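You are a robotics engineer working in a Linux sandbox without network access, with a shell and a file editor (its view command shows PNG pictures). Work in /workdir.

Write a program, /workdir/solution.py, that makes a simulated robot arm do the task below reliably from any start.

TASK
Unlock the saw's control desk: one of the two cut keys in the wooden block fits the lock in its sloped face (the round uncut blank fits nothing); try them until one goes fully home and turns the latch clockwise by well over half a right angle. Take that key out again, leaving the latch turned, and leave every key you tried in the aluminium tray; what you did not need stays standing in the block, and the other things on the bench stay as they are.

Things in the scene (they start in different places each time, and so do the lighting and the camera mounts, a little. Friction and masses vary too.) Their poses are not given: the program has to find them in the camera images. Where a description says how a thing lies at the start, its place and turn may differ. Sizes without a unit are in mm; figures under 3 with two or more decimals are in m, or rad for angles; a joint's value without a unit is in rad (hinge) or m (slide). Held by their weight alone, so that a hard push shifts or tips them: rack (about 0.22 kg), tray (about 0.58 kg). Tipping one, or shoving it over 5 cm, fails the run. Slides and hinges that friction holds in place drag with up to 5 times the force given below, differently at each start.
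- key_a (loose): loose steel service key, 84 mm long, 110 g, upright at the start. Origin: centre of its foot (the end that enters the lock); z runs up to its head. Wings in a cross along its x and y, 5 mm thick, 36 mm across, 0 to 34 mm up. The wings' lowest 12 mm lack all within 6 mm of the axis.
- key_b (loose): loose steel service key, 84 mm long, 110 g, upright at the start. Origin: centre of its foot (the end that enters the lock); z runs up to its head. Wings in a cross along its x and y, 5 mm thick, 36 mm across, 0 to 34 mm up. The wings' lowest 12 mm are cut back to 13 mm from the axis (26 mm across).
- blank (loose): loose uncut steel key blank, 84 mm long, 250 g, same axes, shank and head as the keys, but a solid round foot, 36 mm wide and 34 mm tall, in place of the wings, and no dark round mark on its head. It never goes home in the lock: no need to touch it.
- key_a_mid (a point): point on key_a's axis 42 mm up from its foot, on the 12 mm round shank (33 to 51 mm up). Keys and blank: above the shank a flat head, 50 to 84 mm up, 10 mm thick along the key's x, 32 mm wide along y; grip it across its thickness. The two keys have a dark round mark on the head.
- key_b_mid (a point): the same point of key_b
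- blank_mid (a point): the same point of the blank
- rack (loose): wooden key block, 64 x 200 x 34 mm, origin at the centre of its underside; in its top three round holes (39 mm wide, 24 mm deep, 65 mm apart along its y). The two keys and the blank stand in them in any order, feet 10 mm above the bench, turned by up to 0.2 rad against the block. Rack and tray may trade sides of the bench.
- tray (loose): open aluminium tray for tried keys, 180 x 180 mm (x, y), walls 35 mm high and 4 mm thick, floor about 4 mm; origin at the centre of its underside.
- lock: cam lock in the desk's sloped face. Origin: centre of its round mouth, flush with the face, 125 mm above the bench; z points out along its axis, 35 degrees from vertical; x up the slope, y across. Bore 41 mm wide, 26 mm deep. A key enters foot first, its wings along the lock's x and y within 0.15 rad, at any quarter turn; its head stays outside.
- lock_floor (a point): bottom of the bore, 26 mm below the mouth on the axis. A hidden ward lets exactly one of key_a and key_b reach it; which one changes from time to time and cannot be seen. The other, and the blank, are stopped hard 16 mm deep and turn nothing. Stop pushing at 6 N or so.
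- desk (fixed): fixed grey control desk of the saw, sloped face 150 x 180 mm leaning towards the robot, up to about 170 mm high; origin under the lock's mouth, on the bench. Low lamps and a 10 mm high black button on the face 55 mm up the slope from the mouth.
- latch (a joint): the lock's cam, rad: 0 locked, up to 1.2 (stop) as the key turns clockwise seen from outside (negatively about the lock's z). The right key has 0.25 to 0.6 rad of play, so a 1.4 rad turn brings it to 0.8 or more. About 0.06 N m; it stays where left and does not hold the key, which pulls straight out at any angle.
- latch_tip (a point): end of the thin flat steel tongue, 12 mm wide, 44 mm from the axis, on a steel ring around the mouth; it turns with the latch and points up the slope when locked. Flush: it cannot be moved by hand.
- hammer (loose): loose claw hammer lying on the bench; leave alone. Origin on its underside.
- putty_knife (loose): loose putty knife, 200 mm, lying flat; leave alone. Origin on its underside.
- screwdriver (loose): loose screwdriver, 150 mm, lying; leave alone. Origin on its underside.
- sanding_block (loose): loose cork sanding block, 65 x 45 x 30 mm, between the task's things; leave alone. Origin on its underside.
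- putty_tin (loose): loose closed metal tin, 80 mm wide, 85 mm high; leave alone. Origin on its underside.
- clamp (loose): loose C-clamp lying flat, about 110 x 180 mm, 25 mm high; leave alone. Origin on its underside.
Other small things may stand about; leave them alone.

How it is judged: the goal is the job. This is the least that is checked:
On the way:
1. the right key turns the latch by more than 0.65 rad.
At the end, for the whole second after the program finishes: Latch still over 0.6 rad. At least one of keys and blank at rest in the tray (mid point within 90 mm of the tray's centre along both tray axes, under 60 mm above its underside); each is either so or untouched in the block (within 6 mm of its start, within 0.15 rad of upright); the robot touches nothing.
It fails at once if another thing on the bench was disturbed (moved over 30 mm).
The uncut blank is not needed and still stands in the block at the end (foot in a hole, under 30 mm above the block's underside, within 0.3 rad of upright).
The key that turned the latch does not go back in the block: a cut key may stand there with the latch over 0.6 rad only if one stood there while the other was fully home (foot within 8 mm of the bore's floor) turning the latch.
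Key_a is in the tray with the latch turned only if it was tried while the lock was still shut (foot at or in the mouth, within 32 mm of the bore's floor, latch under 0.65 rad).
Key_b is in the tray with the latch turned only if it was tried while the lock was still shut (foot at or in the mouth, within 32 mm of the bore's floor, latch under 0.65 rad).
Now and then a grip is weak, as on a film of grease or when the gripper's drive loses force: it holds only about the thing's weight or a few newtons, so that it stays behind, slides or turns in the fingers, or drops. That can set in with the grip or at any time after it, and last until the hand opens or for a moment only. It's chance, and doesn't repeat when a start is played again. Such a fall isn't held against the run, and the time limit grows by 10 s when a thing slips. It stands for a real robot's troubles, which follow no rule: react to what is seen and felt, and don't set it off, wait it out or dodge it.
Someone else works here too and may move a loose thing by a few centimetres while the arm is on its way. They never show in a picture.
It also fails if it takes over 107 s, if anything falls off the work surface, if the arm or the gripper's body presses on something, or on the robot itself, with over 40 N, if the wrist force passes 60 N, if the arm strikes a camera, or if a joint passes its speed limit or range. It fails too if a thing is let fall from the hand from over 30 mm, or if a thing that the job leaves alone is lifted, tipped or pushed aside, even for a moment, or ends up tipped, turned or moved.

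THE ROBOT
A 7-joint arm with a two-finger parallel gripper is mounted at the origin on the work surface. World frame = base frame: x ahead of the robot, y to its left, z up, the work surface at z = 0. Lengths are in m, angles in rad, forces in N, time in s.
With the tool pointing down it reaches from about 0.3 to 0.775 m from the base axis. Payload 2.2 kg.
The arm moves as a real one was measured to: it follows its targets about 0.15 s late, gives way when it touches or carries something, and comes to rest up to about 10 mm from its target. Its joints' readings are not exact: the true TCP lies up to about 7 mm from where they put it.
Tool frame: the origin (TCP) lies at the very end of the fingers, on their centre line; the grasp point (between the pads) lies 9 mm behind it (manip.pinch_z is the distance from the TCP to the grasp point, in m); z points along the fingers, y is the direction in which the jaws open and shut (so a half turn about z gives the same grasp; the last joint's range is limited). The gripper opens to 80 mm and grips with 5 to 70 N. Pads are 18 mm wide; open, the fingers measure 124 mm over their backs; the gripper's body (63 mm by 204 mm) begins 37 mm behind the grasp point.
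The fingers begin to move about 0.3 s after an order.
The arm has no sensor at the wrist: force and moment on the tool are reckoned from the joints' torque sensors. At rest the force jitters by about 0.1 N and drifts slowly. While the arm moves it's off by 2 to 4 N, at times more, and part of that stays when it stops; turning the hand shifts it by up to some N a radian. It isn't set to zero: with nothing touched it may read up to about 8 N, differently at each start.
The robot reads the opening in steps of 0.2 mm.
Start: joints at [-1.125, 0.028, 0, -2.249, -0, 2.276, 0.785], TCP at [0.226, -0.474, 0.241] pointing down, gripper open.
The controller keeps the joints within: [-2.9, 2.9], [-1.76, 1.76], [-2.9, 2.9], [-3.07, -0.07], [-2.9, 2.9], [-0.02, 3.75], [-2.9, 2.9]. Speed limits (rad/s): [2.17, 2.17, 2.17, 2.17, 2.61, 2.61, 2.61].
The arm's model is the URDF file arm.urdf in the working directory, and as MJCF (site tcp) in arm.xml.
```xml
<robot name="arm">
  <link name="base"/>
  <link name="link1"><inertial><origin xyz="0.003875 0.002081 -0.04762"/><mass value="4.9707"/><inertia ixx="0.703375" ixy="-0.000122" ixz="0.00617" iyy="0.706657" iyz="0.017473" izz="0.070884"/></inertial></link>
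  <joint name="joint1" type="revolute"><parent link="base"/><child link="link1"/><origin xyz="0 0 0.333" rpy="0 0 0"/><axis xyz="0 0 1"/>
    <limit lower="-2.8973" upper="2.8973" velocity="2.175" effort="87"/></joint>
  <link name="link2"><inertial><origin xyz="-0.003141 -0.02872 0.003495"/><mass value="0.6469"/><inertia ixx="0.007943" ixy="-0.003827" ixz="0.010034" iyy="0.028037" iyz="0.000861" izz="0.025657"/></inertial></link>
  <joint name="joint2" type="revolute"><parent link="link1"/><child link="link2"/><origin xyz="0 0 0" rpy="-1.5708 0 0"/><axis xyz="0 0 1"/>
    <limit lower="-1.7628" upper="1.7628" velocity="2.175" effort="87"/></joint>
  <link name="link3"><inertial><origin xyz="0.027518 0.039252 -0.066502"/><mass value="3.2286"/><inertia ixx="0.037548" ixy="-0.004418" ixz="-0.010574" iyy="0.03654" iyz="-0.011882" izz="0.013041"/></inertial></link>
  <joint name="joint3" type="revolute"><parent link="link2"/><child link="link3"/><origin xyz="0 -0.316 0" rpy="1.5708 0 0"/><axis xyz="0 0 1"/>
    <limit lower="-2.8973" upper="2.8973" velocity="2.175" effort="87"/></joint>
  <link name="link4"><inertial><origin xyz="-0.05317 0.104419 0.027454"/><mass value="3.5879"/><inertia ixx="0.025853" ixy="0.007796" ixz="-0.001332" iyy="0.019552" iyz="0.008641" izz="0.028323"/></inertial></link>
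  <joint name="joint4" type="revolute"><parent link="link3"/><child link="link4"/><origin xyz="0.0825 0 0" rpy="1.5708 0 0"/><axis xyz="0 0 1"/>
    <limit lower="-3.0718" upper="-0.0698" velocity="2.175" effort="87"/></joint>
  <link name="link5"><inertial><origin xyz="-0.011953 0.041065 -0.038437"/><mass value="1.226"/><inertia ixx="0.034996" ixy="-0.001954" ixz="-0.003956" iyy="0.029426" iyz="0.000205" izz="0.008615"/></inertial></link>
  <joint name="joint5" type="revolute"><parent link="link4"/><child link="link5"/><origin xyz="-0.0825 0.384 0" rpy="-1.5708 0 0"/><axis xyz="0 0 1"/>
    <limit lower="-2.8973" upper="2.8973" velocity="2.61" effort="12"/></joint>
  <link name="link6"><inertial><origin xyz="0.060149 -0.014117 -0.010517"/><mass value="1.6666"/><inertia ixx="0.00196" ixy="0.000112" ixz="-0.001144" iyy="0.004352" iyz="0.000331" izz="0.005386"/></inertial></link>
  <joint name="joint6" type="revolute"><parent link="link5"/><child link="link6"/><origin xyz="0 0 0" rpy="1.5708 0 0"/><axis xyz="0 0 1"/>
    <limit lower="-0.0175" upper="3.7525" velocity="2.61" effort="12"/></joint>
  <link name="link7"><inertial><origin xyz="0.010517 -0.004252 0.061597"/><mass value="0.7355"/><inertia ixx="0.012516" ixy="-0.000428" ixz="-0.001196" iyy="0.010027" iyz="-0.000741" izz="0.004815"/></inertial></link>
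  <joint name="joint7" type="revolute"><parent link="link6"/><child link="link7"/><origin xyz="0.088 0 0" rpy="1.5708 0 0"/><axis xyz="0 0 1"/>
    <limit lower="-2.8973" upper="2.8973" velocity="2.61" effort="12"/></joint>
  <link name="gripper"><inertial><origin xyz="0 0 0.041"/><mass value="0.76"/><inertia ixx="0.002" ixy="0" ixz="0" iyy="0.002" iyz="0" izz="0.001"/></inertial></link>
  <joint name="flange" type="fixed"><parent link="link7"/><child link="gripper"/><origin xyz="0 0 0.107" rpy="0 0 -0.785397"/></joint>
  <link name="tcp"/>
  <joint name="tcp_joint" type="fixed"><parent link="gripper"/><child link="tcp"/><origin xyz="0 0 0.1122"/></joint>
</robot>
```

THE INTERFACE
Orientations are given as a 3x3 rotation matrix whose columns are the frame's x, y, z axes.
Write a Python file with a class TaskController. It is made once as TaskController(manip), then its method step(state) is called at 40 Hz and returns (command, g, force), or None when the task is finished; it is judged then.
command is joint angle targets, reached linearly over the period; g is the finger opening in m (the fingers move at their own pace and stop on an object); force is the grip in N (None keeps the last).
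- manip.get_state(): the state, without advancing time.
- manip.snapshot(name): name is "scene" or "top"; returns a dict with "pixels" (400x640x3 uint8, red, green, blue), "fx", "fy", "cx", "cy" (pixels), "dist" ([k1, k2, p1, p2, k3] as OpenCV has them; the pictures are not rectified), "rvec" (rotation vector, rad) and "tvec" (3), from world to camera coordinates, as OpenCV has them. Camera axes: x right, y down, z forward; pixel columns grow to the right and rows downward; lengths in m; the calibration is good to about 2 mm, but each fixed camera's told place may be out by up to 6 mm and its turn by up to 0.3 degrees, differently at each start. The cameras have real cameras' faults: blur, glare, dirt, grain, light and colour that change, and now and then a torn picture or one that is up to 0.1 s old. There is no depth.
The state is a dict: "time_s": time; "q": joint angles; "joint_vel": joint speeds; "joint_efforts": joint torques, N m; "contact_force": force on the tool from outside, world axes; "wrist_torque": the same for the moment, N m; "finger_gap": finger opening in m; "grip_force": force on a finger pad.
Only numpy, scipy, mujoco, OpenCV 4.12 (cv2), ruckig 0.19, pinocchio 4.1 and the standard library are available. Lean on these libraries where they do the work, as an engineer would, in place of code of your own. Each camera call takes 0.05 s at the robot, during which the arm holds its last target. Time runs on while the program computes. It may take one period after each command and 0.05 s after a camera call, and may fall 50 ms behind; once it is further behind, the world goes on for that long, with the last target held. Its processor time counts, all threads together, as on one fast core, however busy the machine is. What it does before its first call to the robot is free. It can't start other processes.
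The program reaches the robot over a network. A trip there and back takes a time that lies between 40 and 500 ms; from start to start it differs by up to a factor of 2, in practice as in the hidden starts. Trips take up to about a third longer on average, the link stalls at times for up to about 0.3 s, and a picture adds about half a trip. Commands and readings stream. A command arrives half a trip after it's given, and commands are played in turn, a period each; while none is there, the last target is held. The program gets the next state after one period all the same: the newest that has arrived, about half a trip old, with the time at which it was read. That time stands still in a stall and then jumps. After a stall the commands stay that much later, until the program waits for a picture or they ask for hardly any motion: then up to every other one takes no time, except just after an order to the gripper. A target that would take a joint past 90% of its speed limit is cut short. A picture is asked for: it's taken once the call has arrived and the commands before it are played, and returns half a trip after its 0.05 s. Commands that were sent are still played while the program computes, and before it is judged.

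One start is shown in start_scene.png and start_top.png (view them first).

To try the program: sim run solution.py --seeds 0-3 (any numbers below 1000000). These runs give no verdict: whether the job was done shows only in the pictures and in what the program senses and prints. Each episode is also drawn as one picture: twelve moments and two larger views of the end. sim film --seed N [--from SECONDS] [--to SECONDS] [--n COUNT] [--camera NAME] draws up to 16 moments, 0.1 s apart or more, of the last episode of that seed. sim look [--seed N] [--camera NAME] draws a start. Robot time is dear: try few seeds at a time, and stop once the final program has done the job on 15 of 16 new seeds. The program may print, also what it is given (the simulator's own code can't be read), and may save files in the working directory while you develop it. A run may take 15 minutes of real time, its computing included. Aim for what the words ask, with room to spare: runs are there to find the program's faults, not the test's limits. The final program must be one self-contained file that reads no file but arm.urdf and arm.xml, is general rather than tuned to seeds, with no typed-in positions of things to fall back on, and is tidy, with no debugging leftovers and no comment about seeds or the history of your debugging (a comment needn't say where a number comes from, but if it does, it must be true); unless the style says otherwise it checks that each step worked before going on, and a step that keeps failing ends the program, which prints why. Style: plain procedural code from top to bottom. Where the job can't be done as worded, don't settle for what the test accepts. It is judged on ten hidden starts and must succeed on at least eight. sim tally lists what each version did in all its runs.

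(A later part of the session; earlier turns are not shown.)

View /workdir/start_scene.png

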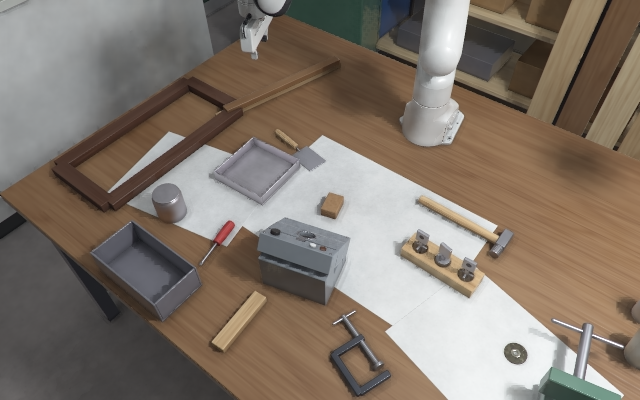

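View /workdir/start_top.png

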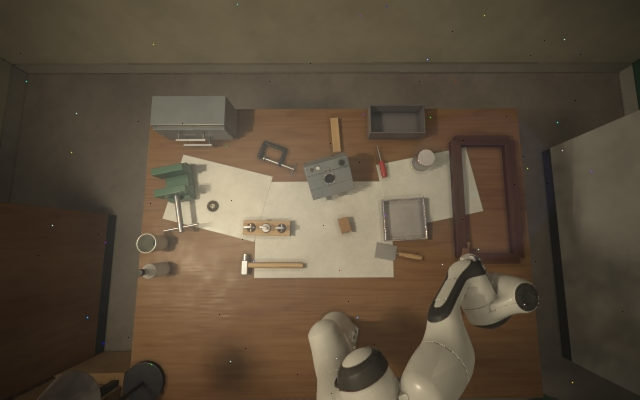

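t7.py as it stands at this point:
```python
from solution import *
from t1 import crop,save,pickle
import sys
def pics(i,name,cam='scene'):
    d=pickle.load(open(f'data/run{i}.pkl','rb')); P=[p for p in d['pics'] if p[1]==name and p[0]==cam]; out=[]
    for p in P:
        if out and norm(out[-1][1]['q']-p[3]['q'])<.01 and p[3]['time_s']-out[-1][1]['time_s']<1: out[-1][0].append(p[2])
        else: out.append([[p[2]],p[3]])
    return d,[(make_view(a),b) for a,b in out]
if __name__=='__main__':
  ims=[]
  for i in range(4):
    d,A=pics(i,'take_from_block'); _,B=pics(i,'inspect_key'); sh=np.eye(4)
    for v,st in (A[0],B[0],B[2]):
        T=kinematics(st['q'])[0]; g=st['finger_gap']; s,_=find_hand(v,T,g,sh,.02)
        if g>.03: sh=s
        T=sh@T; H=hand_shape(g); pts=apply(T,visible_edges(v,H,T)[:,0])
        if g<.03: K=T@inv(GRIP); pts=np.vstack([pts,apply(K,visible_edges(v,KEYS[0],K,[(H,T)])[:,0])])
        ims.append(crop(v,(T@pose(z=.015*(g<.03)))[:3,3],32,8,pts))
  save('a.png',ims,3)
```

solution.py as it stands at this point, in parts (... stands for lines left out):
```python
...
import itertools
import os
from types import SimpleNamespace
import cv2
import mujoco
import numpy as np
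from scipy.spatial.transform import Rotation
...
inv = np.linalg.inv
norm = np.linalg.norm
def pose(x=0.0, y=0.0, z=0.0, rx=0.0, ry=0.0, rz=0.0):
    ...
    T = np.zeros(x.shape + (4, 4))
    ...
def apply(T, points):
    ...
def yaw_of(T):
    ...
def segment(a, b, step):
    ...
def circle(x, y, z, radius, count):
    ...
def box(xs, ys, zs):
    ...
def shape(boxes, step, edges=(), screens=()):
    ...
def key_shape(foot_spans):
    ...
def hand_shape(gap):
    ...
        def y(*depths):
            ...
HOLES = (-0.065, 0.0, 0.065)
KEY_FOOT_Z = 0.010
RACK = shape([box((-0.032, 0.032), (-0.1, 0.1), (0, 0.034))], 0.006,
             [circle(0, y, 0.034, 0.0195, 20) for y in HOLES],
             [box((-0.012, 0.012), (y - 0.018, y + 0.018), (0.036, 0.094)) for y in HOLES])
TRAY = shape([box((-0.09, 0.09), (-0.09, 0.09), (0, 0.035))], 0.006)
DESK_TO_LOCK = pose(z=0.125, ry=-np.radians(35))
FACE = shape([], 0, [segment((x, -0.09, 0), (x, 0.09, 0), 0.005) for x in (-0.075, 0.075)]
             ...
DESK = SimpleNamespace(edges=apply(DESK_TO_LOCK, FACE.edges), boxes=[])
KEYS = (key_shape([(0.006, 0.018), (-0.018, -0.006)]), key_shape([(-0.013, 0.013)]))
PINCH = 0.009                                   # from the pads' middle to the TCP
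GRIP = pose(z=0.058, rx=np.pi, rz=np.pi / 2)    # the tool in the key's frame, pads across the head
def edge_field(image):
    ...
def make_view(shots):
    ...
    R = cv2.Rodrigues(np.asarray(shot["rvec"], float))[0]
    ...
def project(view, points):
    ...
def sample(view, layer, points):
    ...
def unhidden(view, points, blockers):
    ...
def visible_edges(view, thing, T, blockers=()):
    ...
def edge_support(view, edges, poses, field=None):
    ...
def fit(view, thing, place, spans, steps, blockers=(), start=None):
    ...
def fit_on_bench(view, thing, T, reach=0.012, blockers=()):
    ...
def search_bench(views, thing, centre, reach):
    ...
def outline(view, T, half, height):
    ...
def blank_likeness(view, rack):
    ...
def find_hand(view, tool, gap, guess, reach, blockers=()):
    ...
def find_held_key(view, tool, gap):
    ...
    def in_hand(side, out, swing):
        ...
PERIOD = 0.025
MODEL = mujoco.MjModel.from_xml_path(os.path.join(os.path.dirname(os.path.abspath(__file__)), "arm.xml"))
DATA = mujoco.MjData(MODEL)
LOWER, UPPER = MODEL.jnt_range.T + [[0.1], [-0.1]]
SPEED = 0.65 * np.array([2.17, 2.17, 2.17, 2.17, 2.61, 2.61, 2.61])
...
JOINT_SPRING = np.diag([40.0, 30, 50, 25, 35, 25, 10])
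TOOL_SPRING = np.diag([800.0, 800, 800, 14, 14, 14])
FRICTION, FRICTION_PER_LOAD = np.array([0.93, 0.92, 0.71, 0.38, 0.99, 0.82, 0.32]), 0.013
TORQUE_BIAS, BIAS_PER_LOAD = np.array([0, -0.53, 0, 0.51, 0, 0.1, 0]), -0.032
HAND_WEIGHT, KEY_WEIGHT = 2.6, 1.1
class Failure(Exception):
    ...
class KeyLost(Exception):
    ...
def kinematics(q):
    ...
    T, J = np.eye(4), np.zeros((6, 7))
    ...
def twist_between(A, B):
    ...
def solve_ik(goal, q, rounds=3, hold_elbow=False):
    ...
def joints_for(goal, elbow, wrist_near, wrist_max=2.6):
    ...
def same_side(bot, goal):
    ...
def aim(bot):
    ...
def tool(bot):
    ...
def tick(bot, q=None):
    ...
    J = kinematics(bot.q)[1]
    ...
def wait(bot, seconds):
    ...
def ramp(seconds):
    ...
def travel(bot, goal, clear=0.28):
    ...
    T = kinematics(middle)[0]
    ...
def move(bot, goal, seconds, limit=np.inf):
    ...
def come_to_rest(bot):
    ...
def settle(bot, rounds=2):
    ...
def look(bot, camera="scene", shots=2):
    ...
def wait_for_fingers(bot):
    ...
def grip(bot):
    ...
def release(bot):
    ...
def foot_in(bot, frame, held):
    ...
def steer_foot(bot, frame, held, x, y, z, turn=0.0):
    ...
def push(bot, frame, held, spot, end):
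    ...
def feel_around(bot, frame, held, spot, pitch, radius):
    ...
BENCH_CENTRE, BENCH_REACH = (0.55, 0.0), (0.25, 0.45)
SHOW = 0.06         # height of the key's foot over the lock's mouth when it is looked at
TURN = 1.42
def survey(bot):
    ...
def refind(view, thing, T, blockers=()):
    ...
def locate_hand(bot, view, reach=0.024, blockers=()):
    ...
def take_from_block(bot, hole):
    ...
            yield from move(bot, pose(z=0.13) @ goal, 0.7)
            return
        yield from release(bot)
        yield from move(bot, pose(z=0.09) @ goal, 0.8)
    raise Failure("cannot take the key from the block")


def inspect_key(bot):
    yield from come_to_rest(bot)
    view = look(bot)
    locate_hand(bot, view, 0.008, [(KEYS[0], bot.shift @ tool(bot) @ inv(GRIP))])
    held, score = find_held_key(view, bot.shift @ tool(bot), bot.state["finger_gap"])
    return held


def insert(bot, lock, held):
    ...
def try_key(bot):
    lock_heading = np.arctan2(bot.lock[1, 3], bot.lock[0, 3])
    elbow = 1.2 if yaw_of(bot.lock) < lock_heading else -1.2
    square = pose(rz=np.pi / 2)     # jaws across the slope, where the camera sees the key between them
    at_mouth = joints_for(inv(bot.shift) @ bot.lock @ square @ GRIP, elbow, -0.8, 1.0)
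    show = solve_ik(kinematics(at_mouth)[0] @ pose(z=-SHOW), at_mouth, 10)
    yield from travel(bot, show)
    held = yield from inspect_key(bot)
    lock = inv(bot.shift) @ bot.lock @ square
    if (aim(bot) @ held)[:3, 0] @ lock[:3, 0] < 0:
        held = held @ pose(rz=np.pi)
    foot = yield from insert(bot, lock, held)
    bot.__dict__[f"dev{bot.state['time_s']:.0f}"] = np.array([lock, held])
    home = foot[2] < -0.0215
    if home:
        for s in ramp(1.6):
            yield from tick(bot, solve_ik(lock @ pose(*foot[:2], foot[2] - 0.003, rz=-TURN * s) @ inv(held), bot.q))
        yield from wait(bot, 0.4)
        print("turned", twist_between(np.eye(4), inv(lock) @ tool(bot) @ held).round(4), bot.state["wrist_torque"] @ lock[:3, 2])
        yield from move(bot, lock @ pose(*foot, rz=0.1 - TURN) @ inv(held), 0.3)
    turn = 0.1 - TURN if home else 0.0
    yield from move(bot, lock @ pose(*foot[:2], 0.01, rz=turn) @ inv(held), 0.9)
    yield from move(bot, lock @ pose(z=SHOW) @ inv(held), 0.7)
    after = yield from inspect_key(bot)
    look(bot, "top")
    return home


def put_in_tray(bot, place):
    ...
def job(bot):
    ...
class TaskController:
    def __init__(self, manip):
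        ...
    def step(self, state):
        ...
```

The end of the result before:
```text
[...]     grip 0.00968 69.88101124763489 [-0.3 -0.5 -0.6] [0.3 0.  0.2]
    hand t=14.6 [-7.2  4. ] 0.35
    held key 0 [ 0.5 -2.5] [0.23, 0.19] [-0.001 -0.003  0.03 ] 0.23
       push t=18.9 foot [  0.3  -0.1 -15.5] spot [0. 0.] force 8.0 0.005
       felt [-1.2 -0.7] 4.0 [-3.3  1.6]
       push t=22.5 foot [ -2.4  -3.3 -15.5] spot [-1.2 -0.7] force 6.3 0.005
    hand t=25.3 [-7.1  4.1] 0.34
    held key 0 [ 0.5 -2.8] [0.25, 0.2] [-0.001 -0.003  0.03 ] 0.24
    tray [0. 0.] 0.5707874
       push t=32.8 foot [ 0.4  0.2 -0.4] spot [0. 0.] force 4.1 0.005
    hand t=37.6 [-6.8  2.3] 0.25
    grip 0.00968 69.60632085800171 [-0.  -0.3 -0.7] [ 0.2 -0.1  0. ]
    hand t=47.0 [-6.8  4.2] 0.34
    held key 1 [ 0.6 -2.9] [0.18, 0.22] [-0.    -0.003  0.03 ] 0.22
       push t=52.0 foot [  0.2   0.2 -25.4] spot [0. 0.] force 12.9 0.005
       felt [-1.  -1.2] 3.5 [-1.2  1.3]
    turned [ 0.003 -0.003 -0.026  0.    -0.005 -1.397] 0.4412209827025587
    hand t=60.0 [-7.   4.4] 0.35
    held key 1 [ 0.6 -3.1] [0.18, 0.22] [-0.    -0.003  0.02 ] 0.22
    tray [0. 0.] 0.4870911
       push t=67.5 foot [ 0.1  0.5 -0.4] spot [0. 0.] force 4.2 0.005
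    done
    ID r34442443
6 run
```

```bash
cd /workdir; mkdir -p keep; cp data/run[2-7].pkl keep/; cat > t10.py <<'E'
from t7 import *
import solution as S
truth={2:[(1.2,1.9),(-.1,4.7)],3:[(.7,-.7),(1.2,-4.8)],4:[(-.6,-.6)],5:[(-1.1,-.3),(-.9,.8)],6:[(-.2,-.1),(-1.1,1.4)],7:[(-1.2,-.7),(-1,-1.2)]}
def soft(v,th,place,spans,step,bl,c0,beta):
    e=visible_edges(v,th,place(*c0),bl); G=c0+np.array(list(itertools.product(*[np.arange(-s,s+1e-9,d) for s,d in zip(spans,step)]))); s=edge_support(v,e,place(*G.T)).mean(1)
    w=np.maximum(s-beta*s.max(),0); return w@G/w.sum(),s.max()
def ih(side,out,sw): return pose(side,0,out-PINCH,ry=sw)@pose(z=PINCH)@inv(GRIP)
E={}; ims=[]
for i in truth:
    d,B=pics(i,'inspect_key'); devs=[d['bot'][k] for k in sorted([k for k in d['bot'] if k.startswith('dev')],key=lambda k:int(k[3:]))]
    for n,c in enumerate(truth[i]):
        lock,held=devs[n]; Tt=lock@pose(c[0]/1e3,c[1]/1e3)@inv(held)
        for v,st in B[2*n:2*n+2]:
            T=kinematics(st['q'])[0]; g=st['finger_gap']; H=hand_shape(g); sh0=d['bot']['shift']; bl=[(KEYS[0],sh0@T@inv(GRIP))]
            sh,_=find_hand(v,T,g,sh0,.008,bl); hb=[(H,sh@T)]
            hs,_=soft(v,H,lambda x,y:pose(x,y)@T,(.005,.005),(.0005,.0005),bl,sh[:2,3],.8); hs=pose(*hs)
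            r=[fit(v,k,lambda *p:sh@T@ih(*p,0),(.008,.008),(.001,.001),hb) for k in KEYS]; kd=np.argmax([x[1] for x in r]); K=KEYS[kd]
            est={'cur':(sh,ih(*r[kd][0],0)),'handonly':(sh,inv(GRIP)),'handsoft':(hs,inv(GRIP))}
            for b in (.6,.8):
                p,_=soft(v,K,lambda *p:hs@T@ih(*p,0),(.006,.006),(.0005,.0005),hb,r[kd][0],b); est['soft%.1f'%b]=(hs,ih(*p,0))
                p2,_=soft(v,K,lambda x,y:pose(x,y)@T@inv(GRIP),(.008,.008),(.0005,.0005),hb,sh[:2,3],b); est['keyshift%.1f'%b]=(pose(*p2),inv(GRIP))
                p3,_=soft(v,K,lambda *p:hs@T@ih(*p),(.006,.005,.2),(.001,.001,.02),hb,np.r_[r[kd][0],0],b); est['swing%.1f'%b]=(hs,ih(*p3))
            o=''
            for k,(s,h) in est.items():
                e=(inv(d['bot']['lock'])@s@Tt@h)[:3,3]*1e3; E.setdefault(k,[]).append(e); o+=str(e[:2].round(1))
            print(i,n,kd,o,p3)
            if v is B[2*n][0]: X=hs@T@ih(*p,0); ims.append(crop(v,(T@pose(z=.02))[:3,3],26,8,apply(X,visible_edges(v,K,X,hb)[::2,0])))
for k in E: print(k,np.mean(E[k],0)[:2],np.std(E[k],0)[:2])
save('a.png',ims,4)
E
python t10.py
```

View /workdir/a.png

```text
2 0 0 [-1.9  1.2][1.6 1.2][0.8 1. ][-0.8  1. ][-0.6  0.9][-0.2  1. ][-0.9  1. ][-0.4  1.1][-0.5  1. ] [ 0.002 -0.001 -0.016]
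2 0 0 [-1.1  1.5][1.7 1.5][0.8 1.2][-0.9  1.2][-1.1  0.9][-0.2  1.2][-1.1  1.2][-1.   1.1][-0.2  1.2] [ 0.003 -0.001 -0.026]
2 1 1 [-4.3  0.2][-1.5  0.2][-0.5  0.7][-1.9  0.7][-1.9  0.3][-1.2  0.7][-1.9  0.7][-1.8  0.6][-1.5  0.7] [ 0.003 -0.    -0.029]
2 1 1 [-4.7  0.2][-1.3  0.2][-0.4  0.9][-2.5  0.9][-2.5  0.8][-1.4  0.9][-2.9  0.9][-2.5  1.1][-1.6  0.9] [ 0.004 -0.001 -0.036]
3 0 0 [0.7 0.6][2.2 0.6][1.5 0.4][0.6 0.4][-1.  -0.8][0.7 0.4][0.4 0.4][-1.1 -0.5][0.6 0.4] [-0.001 -0.002 -0.001]
3 0 0 [0.5 0.9][2.4 0.9][1.3 0.4][0.3 0.4][-1.1 -0.9][0.7 0.4][-0.1  0.4][-1.2 -0.4][0.1 0.4] [-0.001 -0.002  0.   ]
3 1 1 [4.8 1.2][4.3 1.2][3.1 0.1][3.4 0.1][ 1.4 -1.2][4.2 0.1][3.  0.1][ 1.4 -0.9][4.  0.1] [-0.001 -0.002  0.026]
3 1 1 [3.9 1.3][4.6 1.3][3.1 0.5][3.4 0.5][ 1.4 -1.1][4.5 0.5][3.5 0.5][ 1.3 -0.9][4.5 0.5] [-0.001 -0.002  0.029]
4 0 1 [ 0.7 -0.6][ 1.6 -0.6][ 1.5 -0.7][ 0.4 -0.7][ 0.5 -0.6][-0.2 -0.7][ 0.4 -0.7][ 0.3 -0.8][-0.1 -0.7] [ 0.    -0.     0.018]
4 0 1 [ 0.8 -0.6][ 1.3 -0.6][ 1.2 -0.8][ 0.3 -0.8][ 0.1 -1. ][-0.4 -0.8][ 0.4 -0.8][ 0.1 -1.1][-0.5 -0.8] [-0.    -0.001  0.028]
5 0 1 [ 0.3 -1.1][ 4.2 -1.1][ 4.3 -1.3][ 0.2 -1.3][ 1.8 -0.5][ 1.3 -1.3][-0.  -1.3][ 1.7 -0.3][ 1.  -1.3] [ 0.006 -0.001 -0.035]
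5 0 1 [ 0.1 -1. ][ 4.2 -1. ][ 4.3 -0.9][ 0.7 -0.9][ 1.9 -0.3][ 2.1 -0.9][ 0.4 -0.9][ 1.9 -0.1][ 2.  -0.9] [ 0.005 -0.001 -0.047]
5 1 0 [-1.1 -1. ][ 2.6 -1. ][ 2.7 -1.2][-0.8 -1.2][-0.5 -1.1][ 0.4 -1.2][-1.2 -1.2][-0.6 -0.9][ 0.7 -1.2] [ 0.005 -0.002 -0.05 ]
5 1 0 [-1.8 -0.9][ 2.7 -0.9][ 2.8 -1.1][-1.4 -1.1][-0.3 -0.6][-0.8 -1.1][-1.8 -1.1][-0.3 -0.4][-0.6 -1.1] [ 0.006 -0.001 -0.032]
6 0 1 [-0.1 -0.4][ 1.4 -0.4][ 1.7 -0.4][ 0.5 -0.4][3.1 1.1][ 2.2 -0.4][ 0.1 -0.4][3.  1.4][ 3.1 -0.4] [ 0.005  0.002 -0.092]
6 0 1 [-0.6 -0.2][ 1.4 -0.2][ 1.6 -0.3][ 0.5 -0.3][4.2 2.1][ 1.5 -0.3][ 0.  -0.3][4.3 2.6][ 1.4 -0.3] [ 0.003  0.004 -0.037]
6 1 0 [-1.4 -1.1][ 1.9 -1.1][ 2.  -1.1][-0.9 -1.1][ 0.4 -0.1][ 0.4 -1.1][-1.2 -1.1][0.4 0.1][ 0.4 -1.1] [ 0.005 -0.    -0.049]
6 1 0 [-0.8 -0.6][ 1.9 -0.6][ 2.1 -0.5][-0.2 -0.5][0.6 0.1][ 0.3 -0.5][-0.6 -0.5][0.6 0.3][-0.  -0.5] [ 0.002 -0.    -0.006]
7 0 0 [ 0.9 -1.1][ 1.2 -1.1][ 1.  -1.3][ 1.1 -1.3][-1.1 -2.6][ 0.  -1.3][ 0.8 -1.3][-1.1 -2.4][ 0.1 -1.3] [-0.001 -0.002  0.025]
7 0 0 [ 0.6 -1.1][ 1.2 -1.1][ 1.3 -1.1][ 1.1 -1.1][-1.3 -2.6][ 0.3 -1.1][ 0.9 -1.1][-1.3 -2.4][ 0.3 -1.1] [-0.    -0.003  0.018]
7 1 1 [ 1.2 -1. ][ 1.8 -1. ][ 1.5 -1.2][ 1.4 -1.2][-0.9 -2.7][ 0.3 -1.2][ 1.1 -1.2][-0.9 -2.5][ 0.2 -1.2] [-0.001 -0.003  0.032]
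7 1 1 [ 1.  -0.9][ 1.6 -0.9][ 1.5 -1. ][ 1.2 -1. ][-1.4 -2.7][ 1.2 -1. ][ 1. -1.][-1.3 -2.5][ 1.1 -1. ] [ 0.001 -0.003 -0.007]
cur [-0.108 -0.2  ] [2.088 0.894]
handonly [ 1.949 -0.2  ] [1.498 0.894]
handsoft [ 1.782 -0.349] [1.205 0.827]
soft0.6 [ 0.255 -0.349] [1.413 0.827]
keyshift0.6 [ 0.065 -0.566] [1.629 1.293]
swing0.6 [ 0.72  -0.349] [1.466 0.827]
soft0.8 [ 0.018 -0.349] [1.449 0.827]
keyshift0.8 [ 0.069 -0.344] [1.618 1.332]
swing0.8 [ 0.652 -0.349] [1.516 0.827]
```

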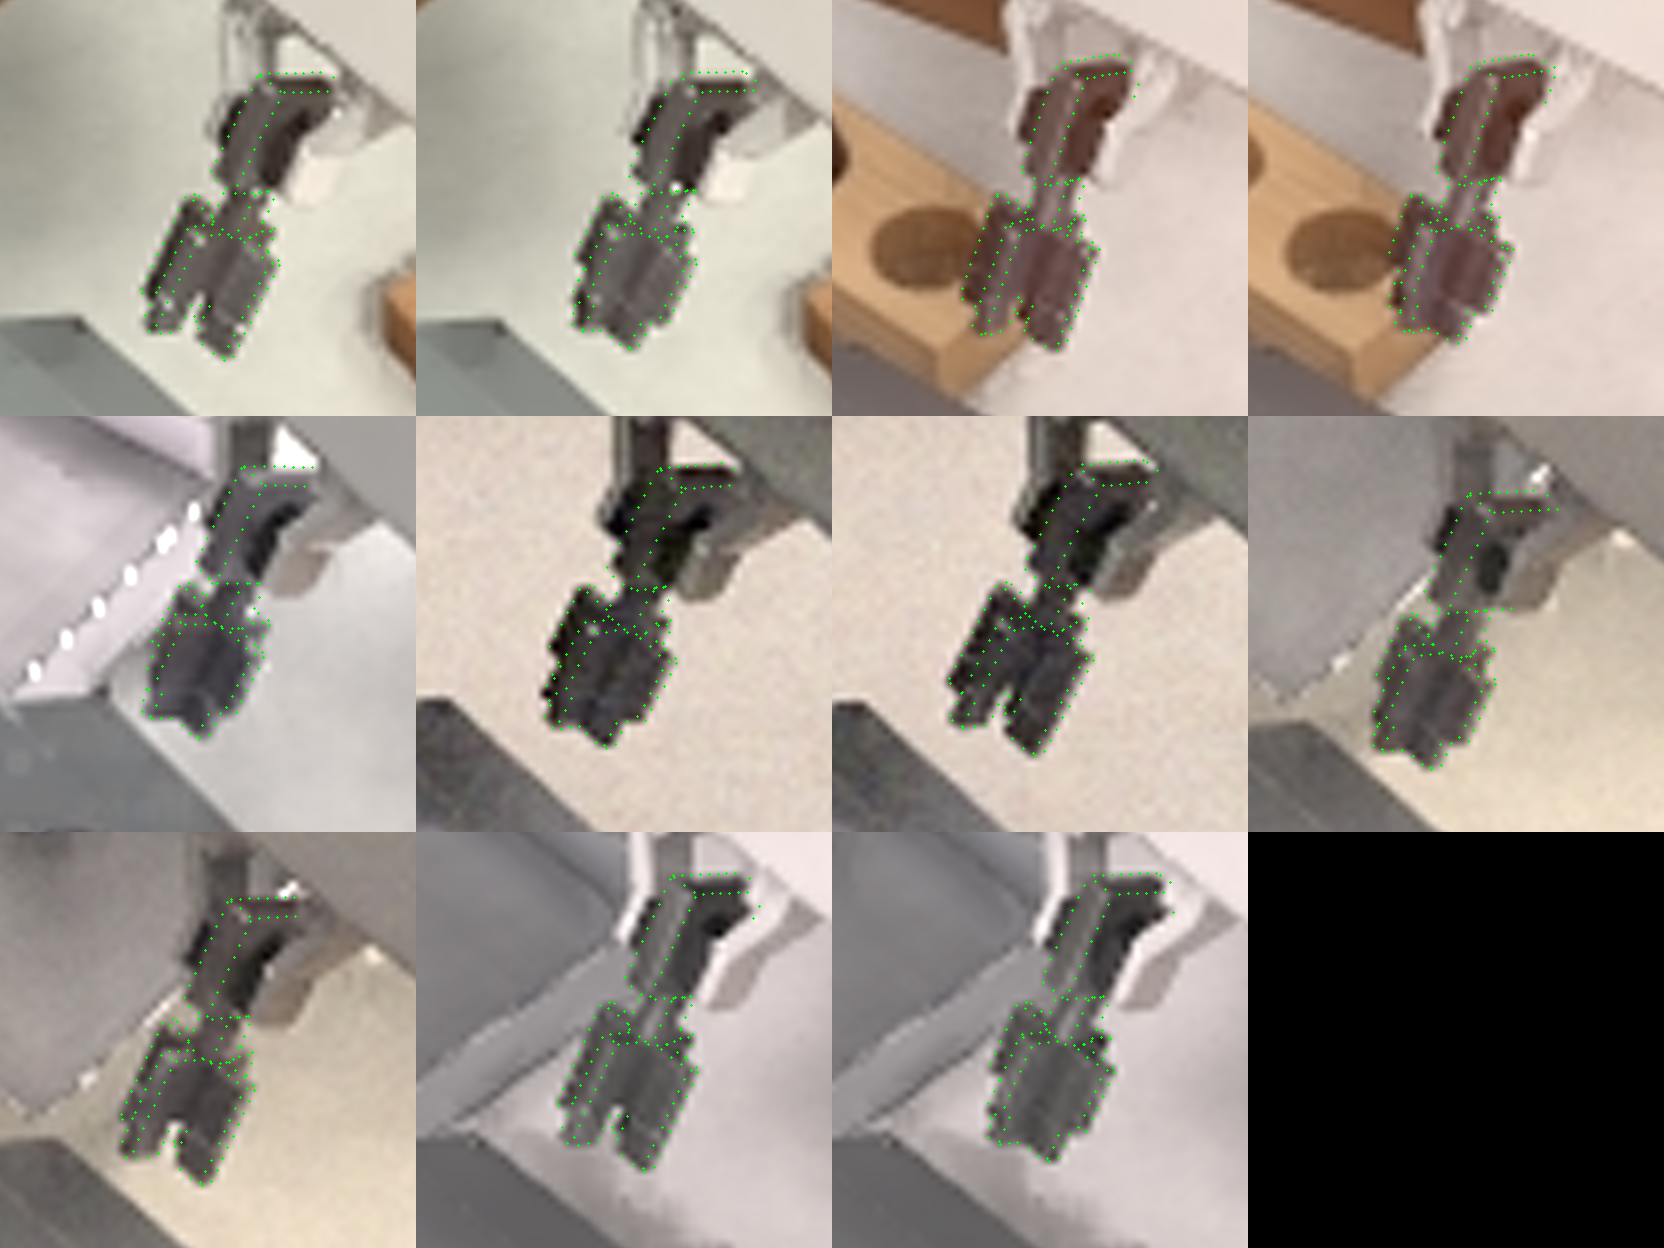

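```bash
cd /workdir; cat > t11.py <<'E'
from t7 import *
def plan(v,L):
    g=np.stack(np.meshgrid(np.linspace(.06,-.06,200),np.linspace(.06,-.06,200),[0],indexing='ij'),-1)[:,:,0]
    im=sample(v,v.image,apply(L,g)); return np.clip((im/np.median(im)-1)*220+128,0,255)
ims=[]
for i in range(2,8):
    d,B=pics(i,'inspect_key'); _,Tp=pics(i,'try_key','top'); _,S0=pics(i,'survey'); _,T0=pics(i,'survey','top'); L=d['bot']['lock']
    Lt=fit_on_bench(T0[0][0],DESK,L@inv(DESK_TO_LOCK),.018)[0]@DESK_TO_LOCK
    ims+=[plan(S0[0][0],L),plan(B[0][0],L),plan(B[-2][0],L),plan(B[-1][0],L),plan(T0[0][0],Lt),plan(Tp[0][0],Lt),plan(Tp[-1][0],Lt)]
save('a.png',ims,7)
E
python t11.py
```

View /workdir/a.png

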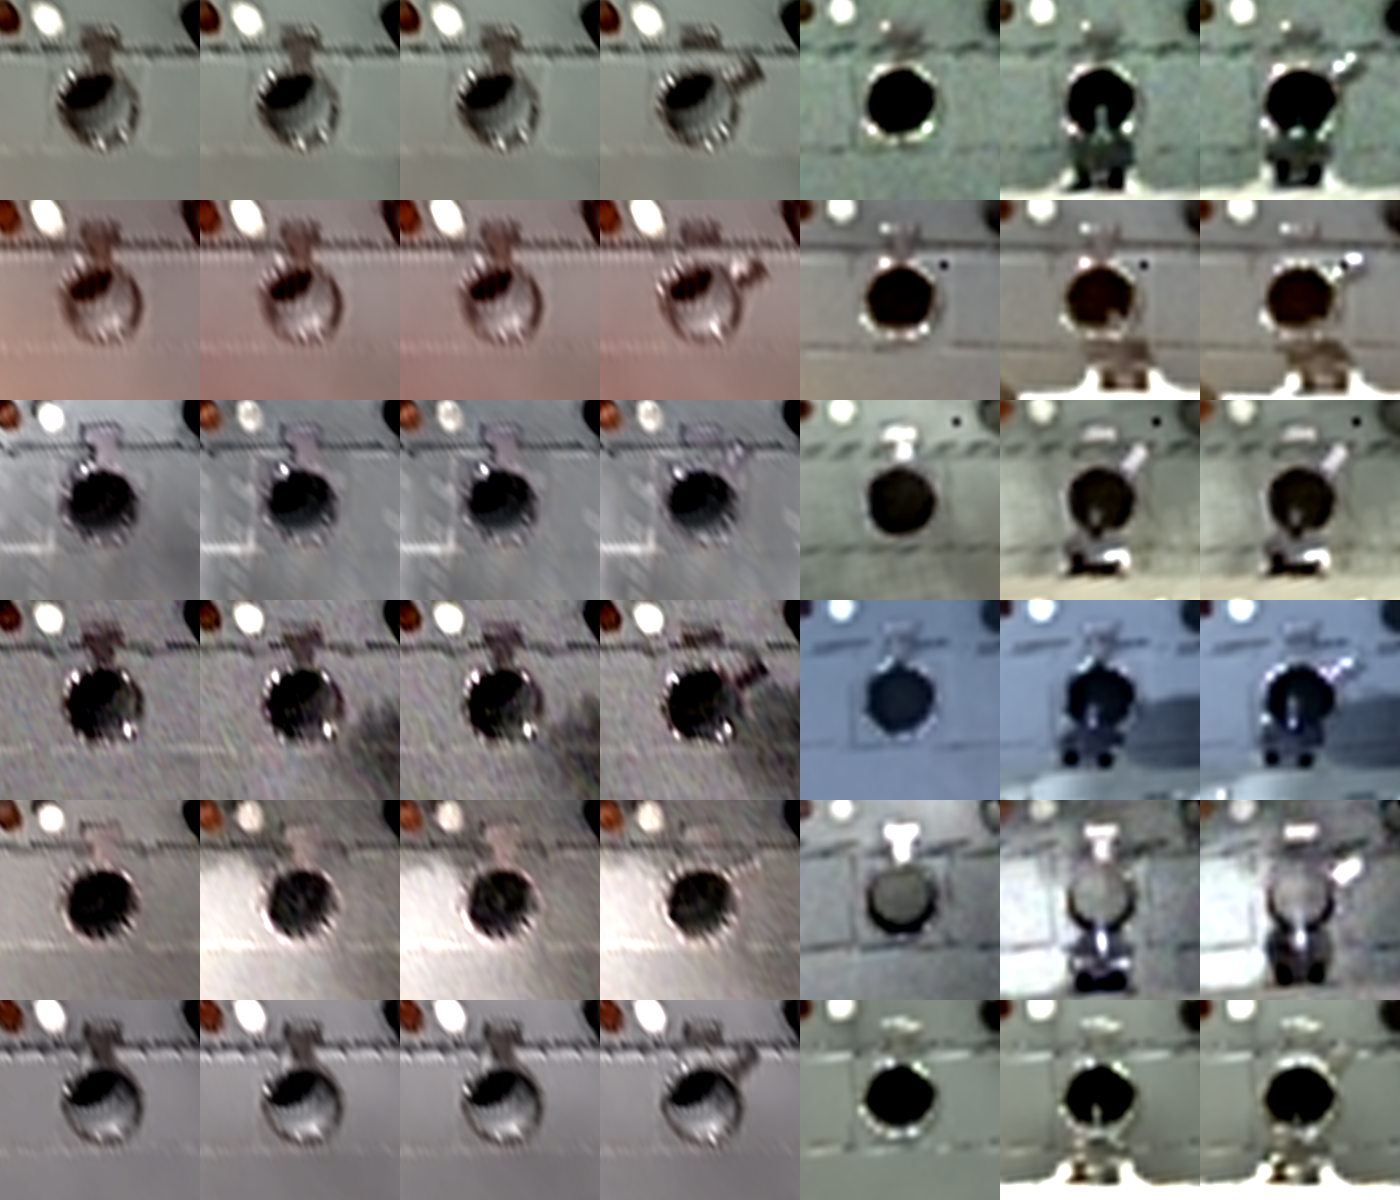

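```bash
cd /workdir; cat >> part_geo.py <<'E'


def read_latch(pairs):
    """The latch's angle from (locked view, present view, lock pose) per camera; 0 if no tongue is seen to have moved."""
    angles = np.arange(0.0, 1.35, 0.025)
    strips = [apply(pose(rz=-angles), np.array([[r, y + dy, 0] for r in np.linspace(0.03, 0.042, 7)
                                                for dy in (-0.002, 0, 0.002)])) for y in (0, -0.011, 0.011)]
    change = 0
    for locked, present, lock in pairs:
        contrast = []
        for view in (locked, present):
            tongue, left, right = (np.log(np.maximum(sample(view, view.image, apply(lock, s)), 0) + 10).mean(1)
                                   for s in strips)
            contrast.append(tongue - (left + right) / 2)
        change = change + norm(contrast[1] - contrast[0], axis=1)
    best = np.argmax(change * (angles > 0.3))
    print("latch", angles[best].round(2), change[best].round(2), change[0].round(2))
    return angles[best] if min(change[best], 2 * change[0]) > 0.2 else 0.0
E
cat part_geo.py part_arm.py part_job.py > solution.py; cat > t12.py <<'E'
from t7 import *
for i in range(2,8):
    d,B=pics(i,'inspect_key'); _,Tp=pics(i,'try_key','top'); _,S0=pics(i,'survey'); _,T0=pics(i,'survey','top'); L=d['bot']['lock']
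    Lt=fit_on_bench(T0[0][0],DESK,L@inv(DESK_TO_LOCK),.018)[0]@DESK_TO_LOCK
    for n in range(len(Tp)):
        P=[(S0[0][0],B[2*n+1][0],L),(T0[0][0],Tp[n][0],Lt)]; print(i,n); read_latch(P); read_latch(P[:1]); read_latch(P[1:])
E
python t12.py | paste - - - -; python - <<'E'
import pickle,numpy as np,sys
sys.path.insert(0,'/workdir')
from t7 import *
for i in (4,5):
  d=pickle.load(open(f'data/run{i}.pkl','rb')); k=sorted([k for k in d['bot'] if k.startswith('dev')],key=lambda k:int(k[3:]))[-1]; L,h=d['bot'][k]; t=int(k[3:])
  for st,q,c,g in [l for l in d['log'] if t-.5<l[0]['time_s']<t+3.2][::6]:
    f=lambda q:twist_between(np.eye(4),inv(L)@kinematics(q)[0]@h)
    print(st['time_s'],f(q)[5].round(2),f(st['q'])[5].round(2),(f(st['q'])[:3]*1e3).round(1),(st['contact_force']@L[:3,:3]).round(1),(st['wrist_torque']@L[:3,:3]).round(2),st['joint_efforts'][6].round(2),st['finger_gap'])
E
```

```text
2 0	latch 0.35 0.09 0.09	latch 0.6 0.01 0.01	latch 0.38 0.08 0.09
2 1	latch 1.12 1.44 0.05	latch 1.1 0.65 0.02	latch 0.85 0.88 0.03
3 0	latch 0.3 0.03 0.02	latch 0.48 0.02 0.01	latch 0.3 0.03 0.01
3 1	latch 1.15 1.19 0.12	latch 1.12 0.65 0.07	latch 0.9 0.59 0.05
4 0	latch 0.68 0.93 0.51	latch 0.62 0.16 0.13	latch 0.7 0.82 0.39
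5 0	latch 1.3 0.37 0.1	latch 1.23 0.25 0.03	latch 1.33 0.21 0.07
5 1	latch 1.1 1.22 0.2	latch 1.1 0.88 0.08	latch 0.88 0.45 0.12
6 0	latch 0.55 0.17 0.15	latch 0.5 0.09 0.08	latch 0.65 0.12 0.07
6 1	latch 1.0 1.2 0.72	latch 1.0 0.12 0.02	latch 1.0 1.08 0.7
7 0	latch 1.33 0.03 0.03	latch 0.92 0.01 0.02	latch 1.3 0.02 0.0
7 1	latch 0.88 0.98 0.22	latch 0.88 0.64 0.18	latch 0.88 0.34 0.04
20.525 0.0 -0.0 [  0.7   1.5 -25.3] [5.6 1.5 6.4] [ 1.13 -0.95  0.25] -0.12 0.00968
20.675 0.0 -0.0 [ -1.6   1.3 -25.2] [5.4 2.1 6.8] [ 1.24 -0.92  0.24] -0.15 0.00968
20.825 0.0 -0.01 [ -3.3   0.4 -25.2] [5.  3.5 6.4] [ 1.59 -0.9   0.21] -0.17 0.00968
20.9667 0.0 -0.01 [ -3.2  -1.7 -25.1] [3.7 4.  5.6] [ 1.6  -0.64  0.23] -0.14 0.00968
21.125 -0.04 -0.01 [ -2.8  -1.8 -25.1] [1.2 8.  9.6] [ 2.37 -0.02  0.24] 0.1 0.00968
21.275 -0.13 -0.01 [ -1.5  -1.5 -25. ] [2.4 3.8 3.7] [ 1.38 -0.29  0.22] 0.64 0.00968
21.425 -0.27 -0.03 [ -0.9  -1.6 -25.1] [2.3 4.3 6.3] [ 1.61 -0.27  0.23] 0.73 0.00968
21.575 -0.45 -0.1 [  0.3  -1.6 -25.1] [3.4 3.6 6.3] [ 1.41 -0.53  0.26] 0.76 0.00968
21.725 -0.64 -0.21 [  1.4  -1.7 -25.2] [2.7 1.4 6.3] [ 1.12 -0.36  0.19] 0.69 0.00968
21.875 -0.84 -0.37 [  1.6  -1.  -25.2] [3.  2.5 5. ] [ 1.32 -0.5   0.2 ] 0.69 0.00968
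22.0167 -1.03 -0.54 [  2.5  -0.  -25.2] [5.3 2.  4. ] [ 1.4  -0.84  0.34] 0.8 0.00968
22.175 -1.2 -0.74 [  3.4   1.  -25.2] [2.7 2.3 4.2] [ 1.41 -0.64  0.44] 0.83 0.00968
22.325 -1.33 -0.93 [  3.5   0.2 -25.2] [4.4 1.3 2.5] [ 1.32 -1.08  0.63] 1.05 0.00968
22.475 -1.4 -1.1 [  4.   -0.6 -25.2] [3.  1.5 3.8] [ 1.28 -0.76  0.44] 0.81 0.00968
22.625 -1.42 -1.24 [  3.9  -0.8 -25.3] [2.1 1.4 2.8] [ 1.23 -0.67  0.58] 0.92 0.00968
22.775 -1.42 -1.34 [  3.7  -1.2 -25.3] [2.4 0.9 3.5] [ 1.09 -0.74  0.6 ] 0.87 0.00968
22.9167 -1.42 -1.38 [  3.7  -1.5 -25.3] [ 2.1 -0.3  2. ] [ 0.94 -0.74  0.57] 0.9 0.00968
23.075 -1.39 -1.39 [  3.7  -1.5 -25.3] [ 1.9 -0.7  2.4] [ 0.79 -0.67  0.58] 0.94 0.00968
23.225 -1.33 -1.4 [  3.7  -1.6 -25.3] [ 1.8 -0.8  2.4] [ 0.78 -0.66  0.57] 0.86 0.00968
23.375 -1.32 -1.39 [  3.6  -1.6 -25.3] [ 2.1 -2.   0.3] [ 0.5  -0.74  0.37] -0.1 0.00968
23.525 -1.32 -1.35 [  3.7  -1.7 -25.1] [ 3.2 -2.6 -3.8] [ 0.37 -0.84  0.21] -0.09 0.00968
23.6667 -1.32 -1.33 [  3.8  -1.5 -25. ] [ 3.  -1.8 -5.9] [ 0.42 -0.77  0.12] -0.23 0.00968
23.825 -1.32 -1.33 [  4.   -1.8 -24. ] [ 1.9  0.2 -6.6] [ 0.95 -0.43  0.17] -0.21 0.00968
23.975 -1.32 -1.33 [  4.1  -2.  -18.2] [ 0.2  3.4 -1.9] [1.67 0.18 0.07] -0.33 0.00968
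24.125 -1.32 -1.33 [ 3.2 -4.  -6.7] [ 0.2 -0.3 -1. ] [0.91 0.03 0.08] -0.31 0.00968
51.525 0.0 -0.01 [ -3.7   2.1 -24.7] [1.  1.7 2.4] [ 1.45 -0.16 -0.38] -0.76 0.00968
51.6667 0.0 -0.01 [ -3.4   0.4 -24.7] [-0.9  1.5  3.7] [ 1.31  0.39 -0.24] -0.62 0.00968
51.825 -0.02 -0.01 [ -3.2  -0.9 -24.8] [-2.9  3.8  5.5] [ 1.85  0.89 -0.21] -0.47 0.00968
51.9667 -0.11 -0.01 [ -2.9  -0.8 -24.9] [-5.2  3.5  5.4] [ 1.79  1.57 -0.31] 0.06 0.00968
52.125 -0.25 -0.02 [ -1.7  -0.7 -24.9] [-3.7  1.6  3.2] [ 1.21  1.25 -0.33] 0.17 0.00968
52.275 -0.42 -0.08 [ -0.5  -0.7 -24.9] [-4.8  2.8  4.7] [ 1.58  1.58 -0.43] 0.06 0.00968
52.425 -0.61 -0.19 [  0.7  -0.7 -25. ] [-5.7  2.1  3.8] [ 1.51  1.73 -0.37] 0.12 0.00968
52.5667 -0.81 -0.33 [  1.6   0.2 -25. ] [-4.   2.3  4. ] [ 1.5   1.35 -0.15] 0.34 0.00968
52.725 -1.0 -0.52 [  2.4   0.4 -25. ] [-3.5  1.7  3.5] [1.36 1.19 0.22] 0.68 0.00968
52.8667 -1.17 -0.7 [  2.6  -0.1 -25. ] [-3.7  1.8  4.1] [1.47 1.34 0.27] 0.71 0.00968
53.0167 -1.31 -0.89 [  2.7  -0.7 -25.1] [-3.9  2.4  2.6] [1.58 1.1  0.29] 0.71 0.00968
53.1667 -1.4 -1.07 [  2.7  -1.3 -25.1] [-2.5  1.2  2.8] [1.19 0.7  0.53] 0.91 0.00968
53.325 -1.42 -1.23 [  2.7  -1.8 -25.1] [-3.7  1.   3.8] [1.26 1.18 0.73] 1.06 0.00968
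53.4667 -1.42 -1.33 [  2.6  -2.2 -25.1] [-4.8  0.9  4. ] [1.22 1.52 0.96] 1.27 0.00968
53.6167 -1.42 -1.39 [  2.6  -2.4 -25.1] [-3.9  1.   4.9] [1.38 1.34 0.85] 1.15 0.00968
53.775 -1.4 -1.4 [  2.6  -2.4 -25.1] [-4.6  0.5  4.8] [1.22 1.55 1.02] 1.38 0.00968
53.925 -1.34 -1.41 [  2.6  -2.4 -25.1] [-4.3  0.6  5.2] [1.35 1.57 1.  ] 1.36 0.00968
54.075 -1.32 -1.4 [  2.6  -2.4 -25.1] [-3.9  0.7  4.6] [1.37 1.46 0.86] 0.36 0.00968
54.225 -1.32 -1.36 [  2.7  -2.1 -25. ] [-2.8  0.1  1. ] [1.14 1.21 0.68] 0.33 0.00968
54.375 -1.32 -1.34 [  2.3  -1.6 -24.9] [-3.3  0.3  1.6] [1.27 1.45 0.69] 0.34 0.00968
54.525 -1.32 -1.33 [  3.   -2.8 -22.8] [-4.2  2.   1.1] [1.86 1.75 0.59] 0.2 0.00968
54.675 -1.32 -1.33 [  3.7  -2.7 -16.6] [-5.8  3.1 -1.4] [1.74 1.77 0.59] 0.19 0.00968
54.825 -1.32 -1.33 [ 3.8 -2.8 -7.6] [-4.7  2.9 -2.2] [1.51 1.33 0.53] 0.12 0.00968
54.8417 -1.3 -1.33 [ 3.8 -2.8 -6.6] [-4.2  3.  -2.1] [1.57 1.14 0.41] 0.01 0.00968
55.125 -1.19 -1.33 [ 4.1 -5.1  7.8] [-5.5  1.5 -1.5] [1.21 1.58 0.62] 0.27 0.00968
```

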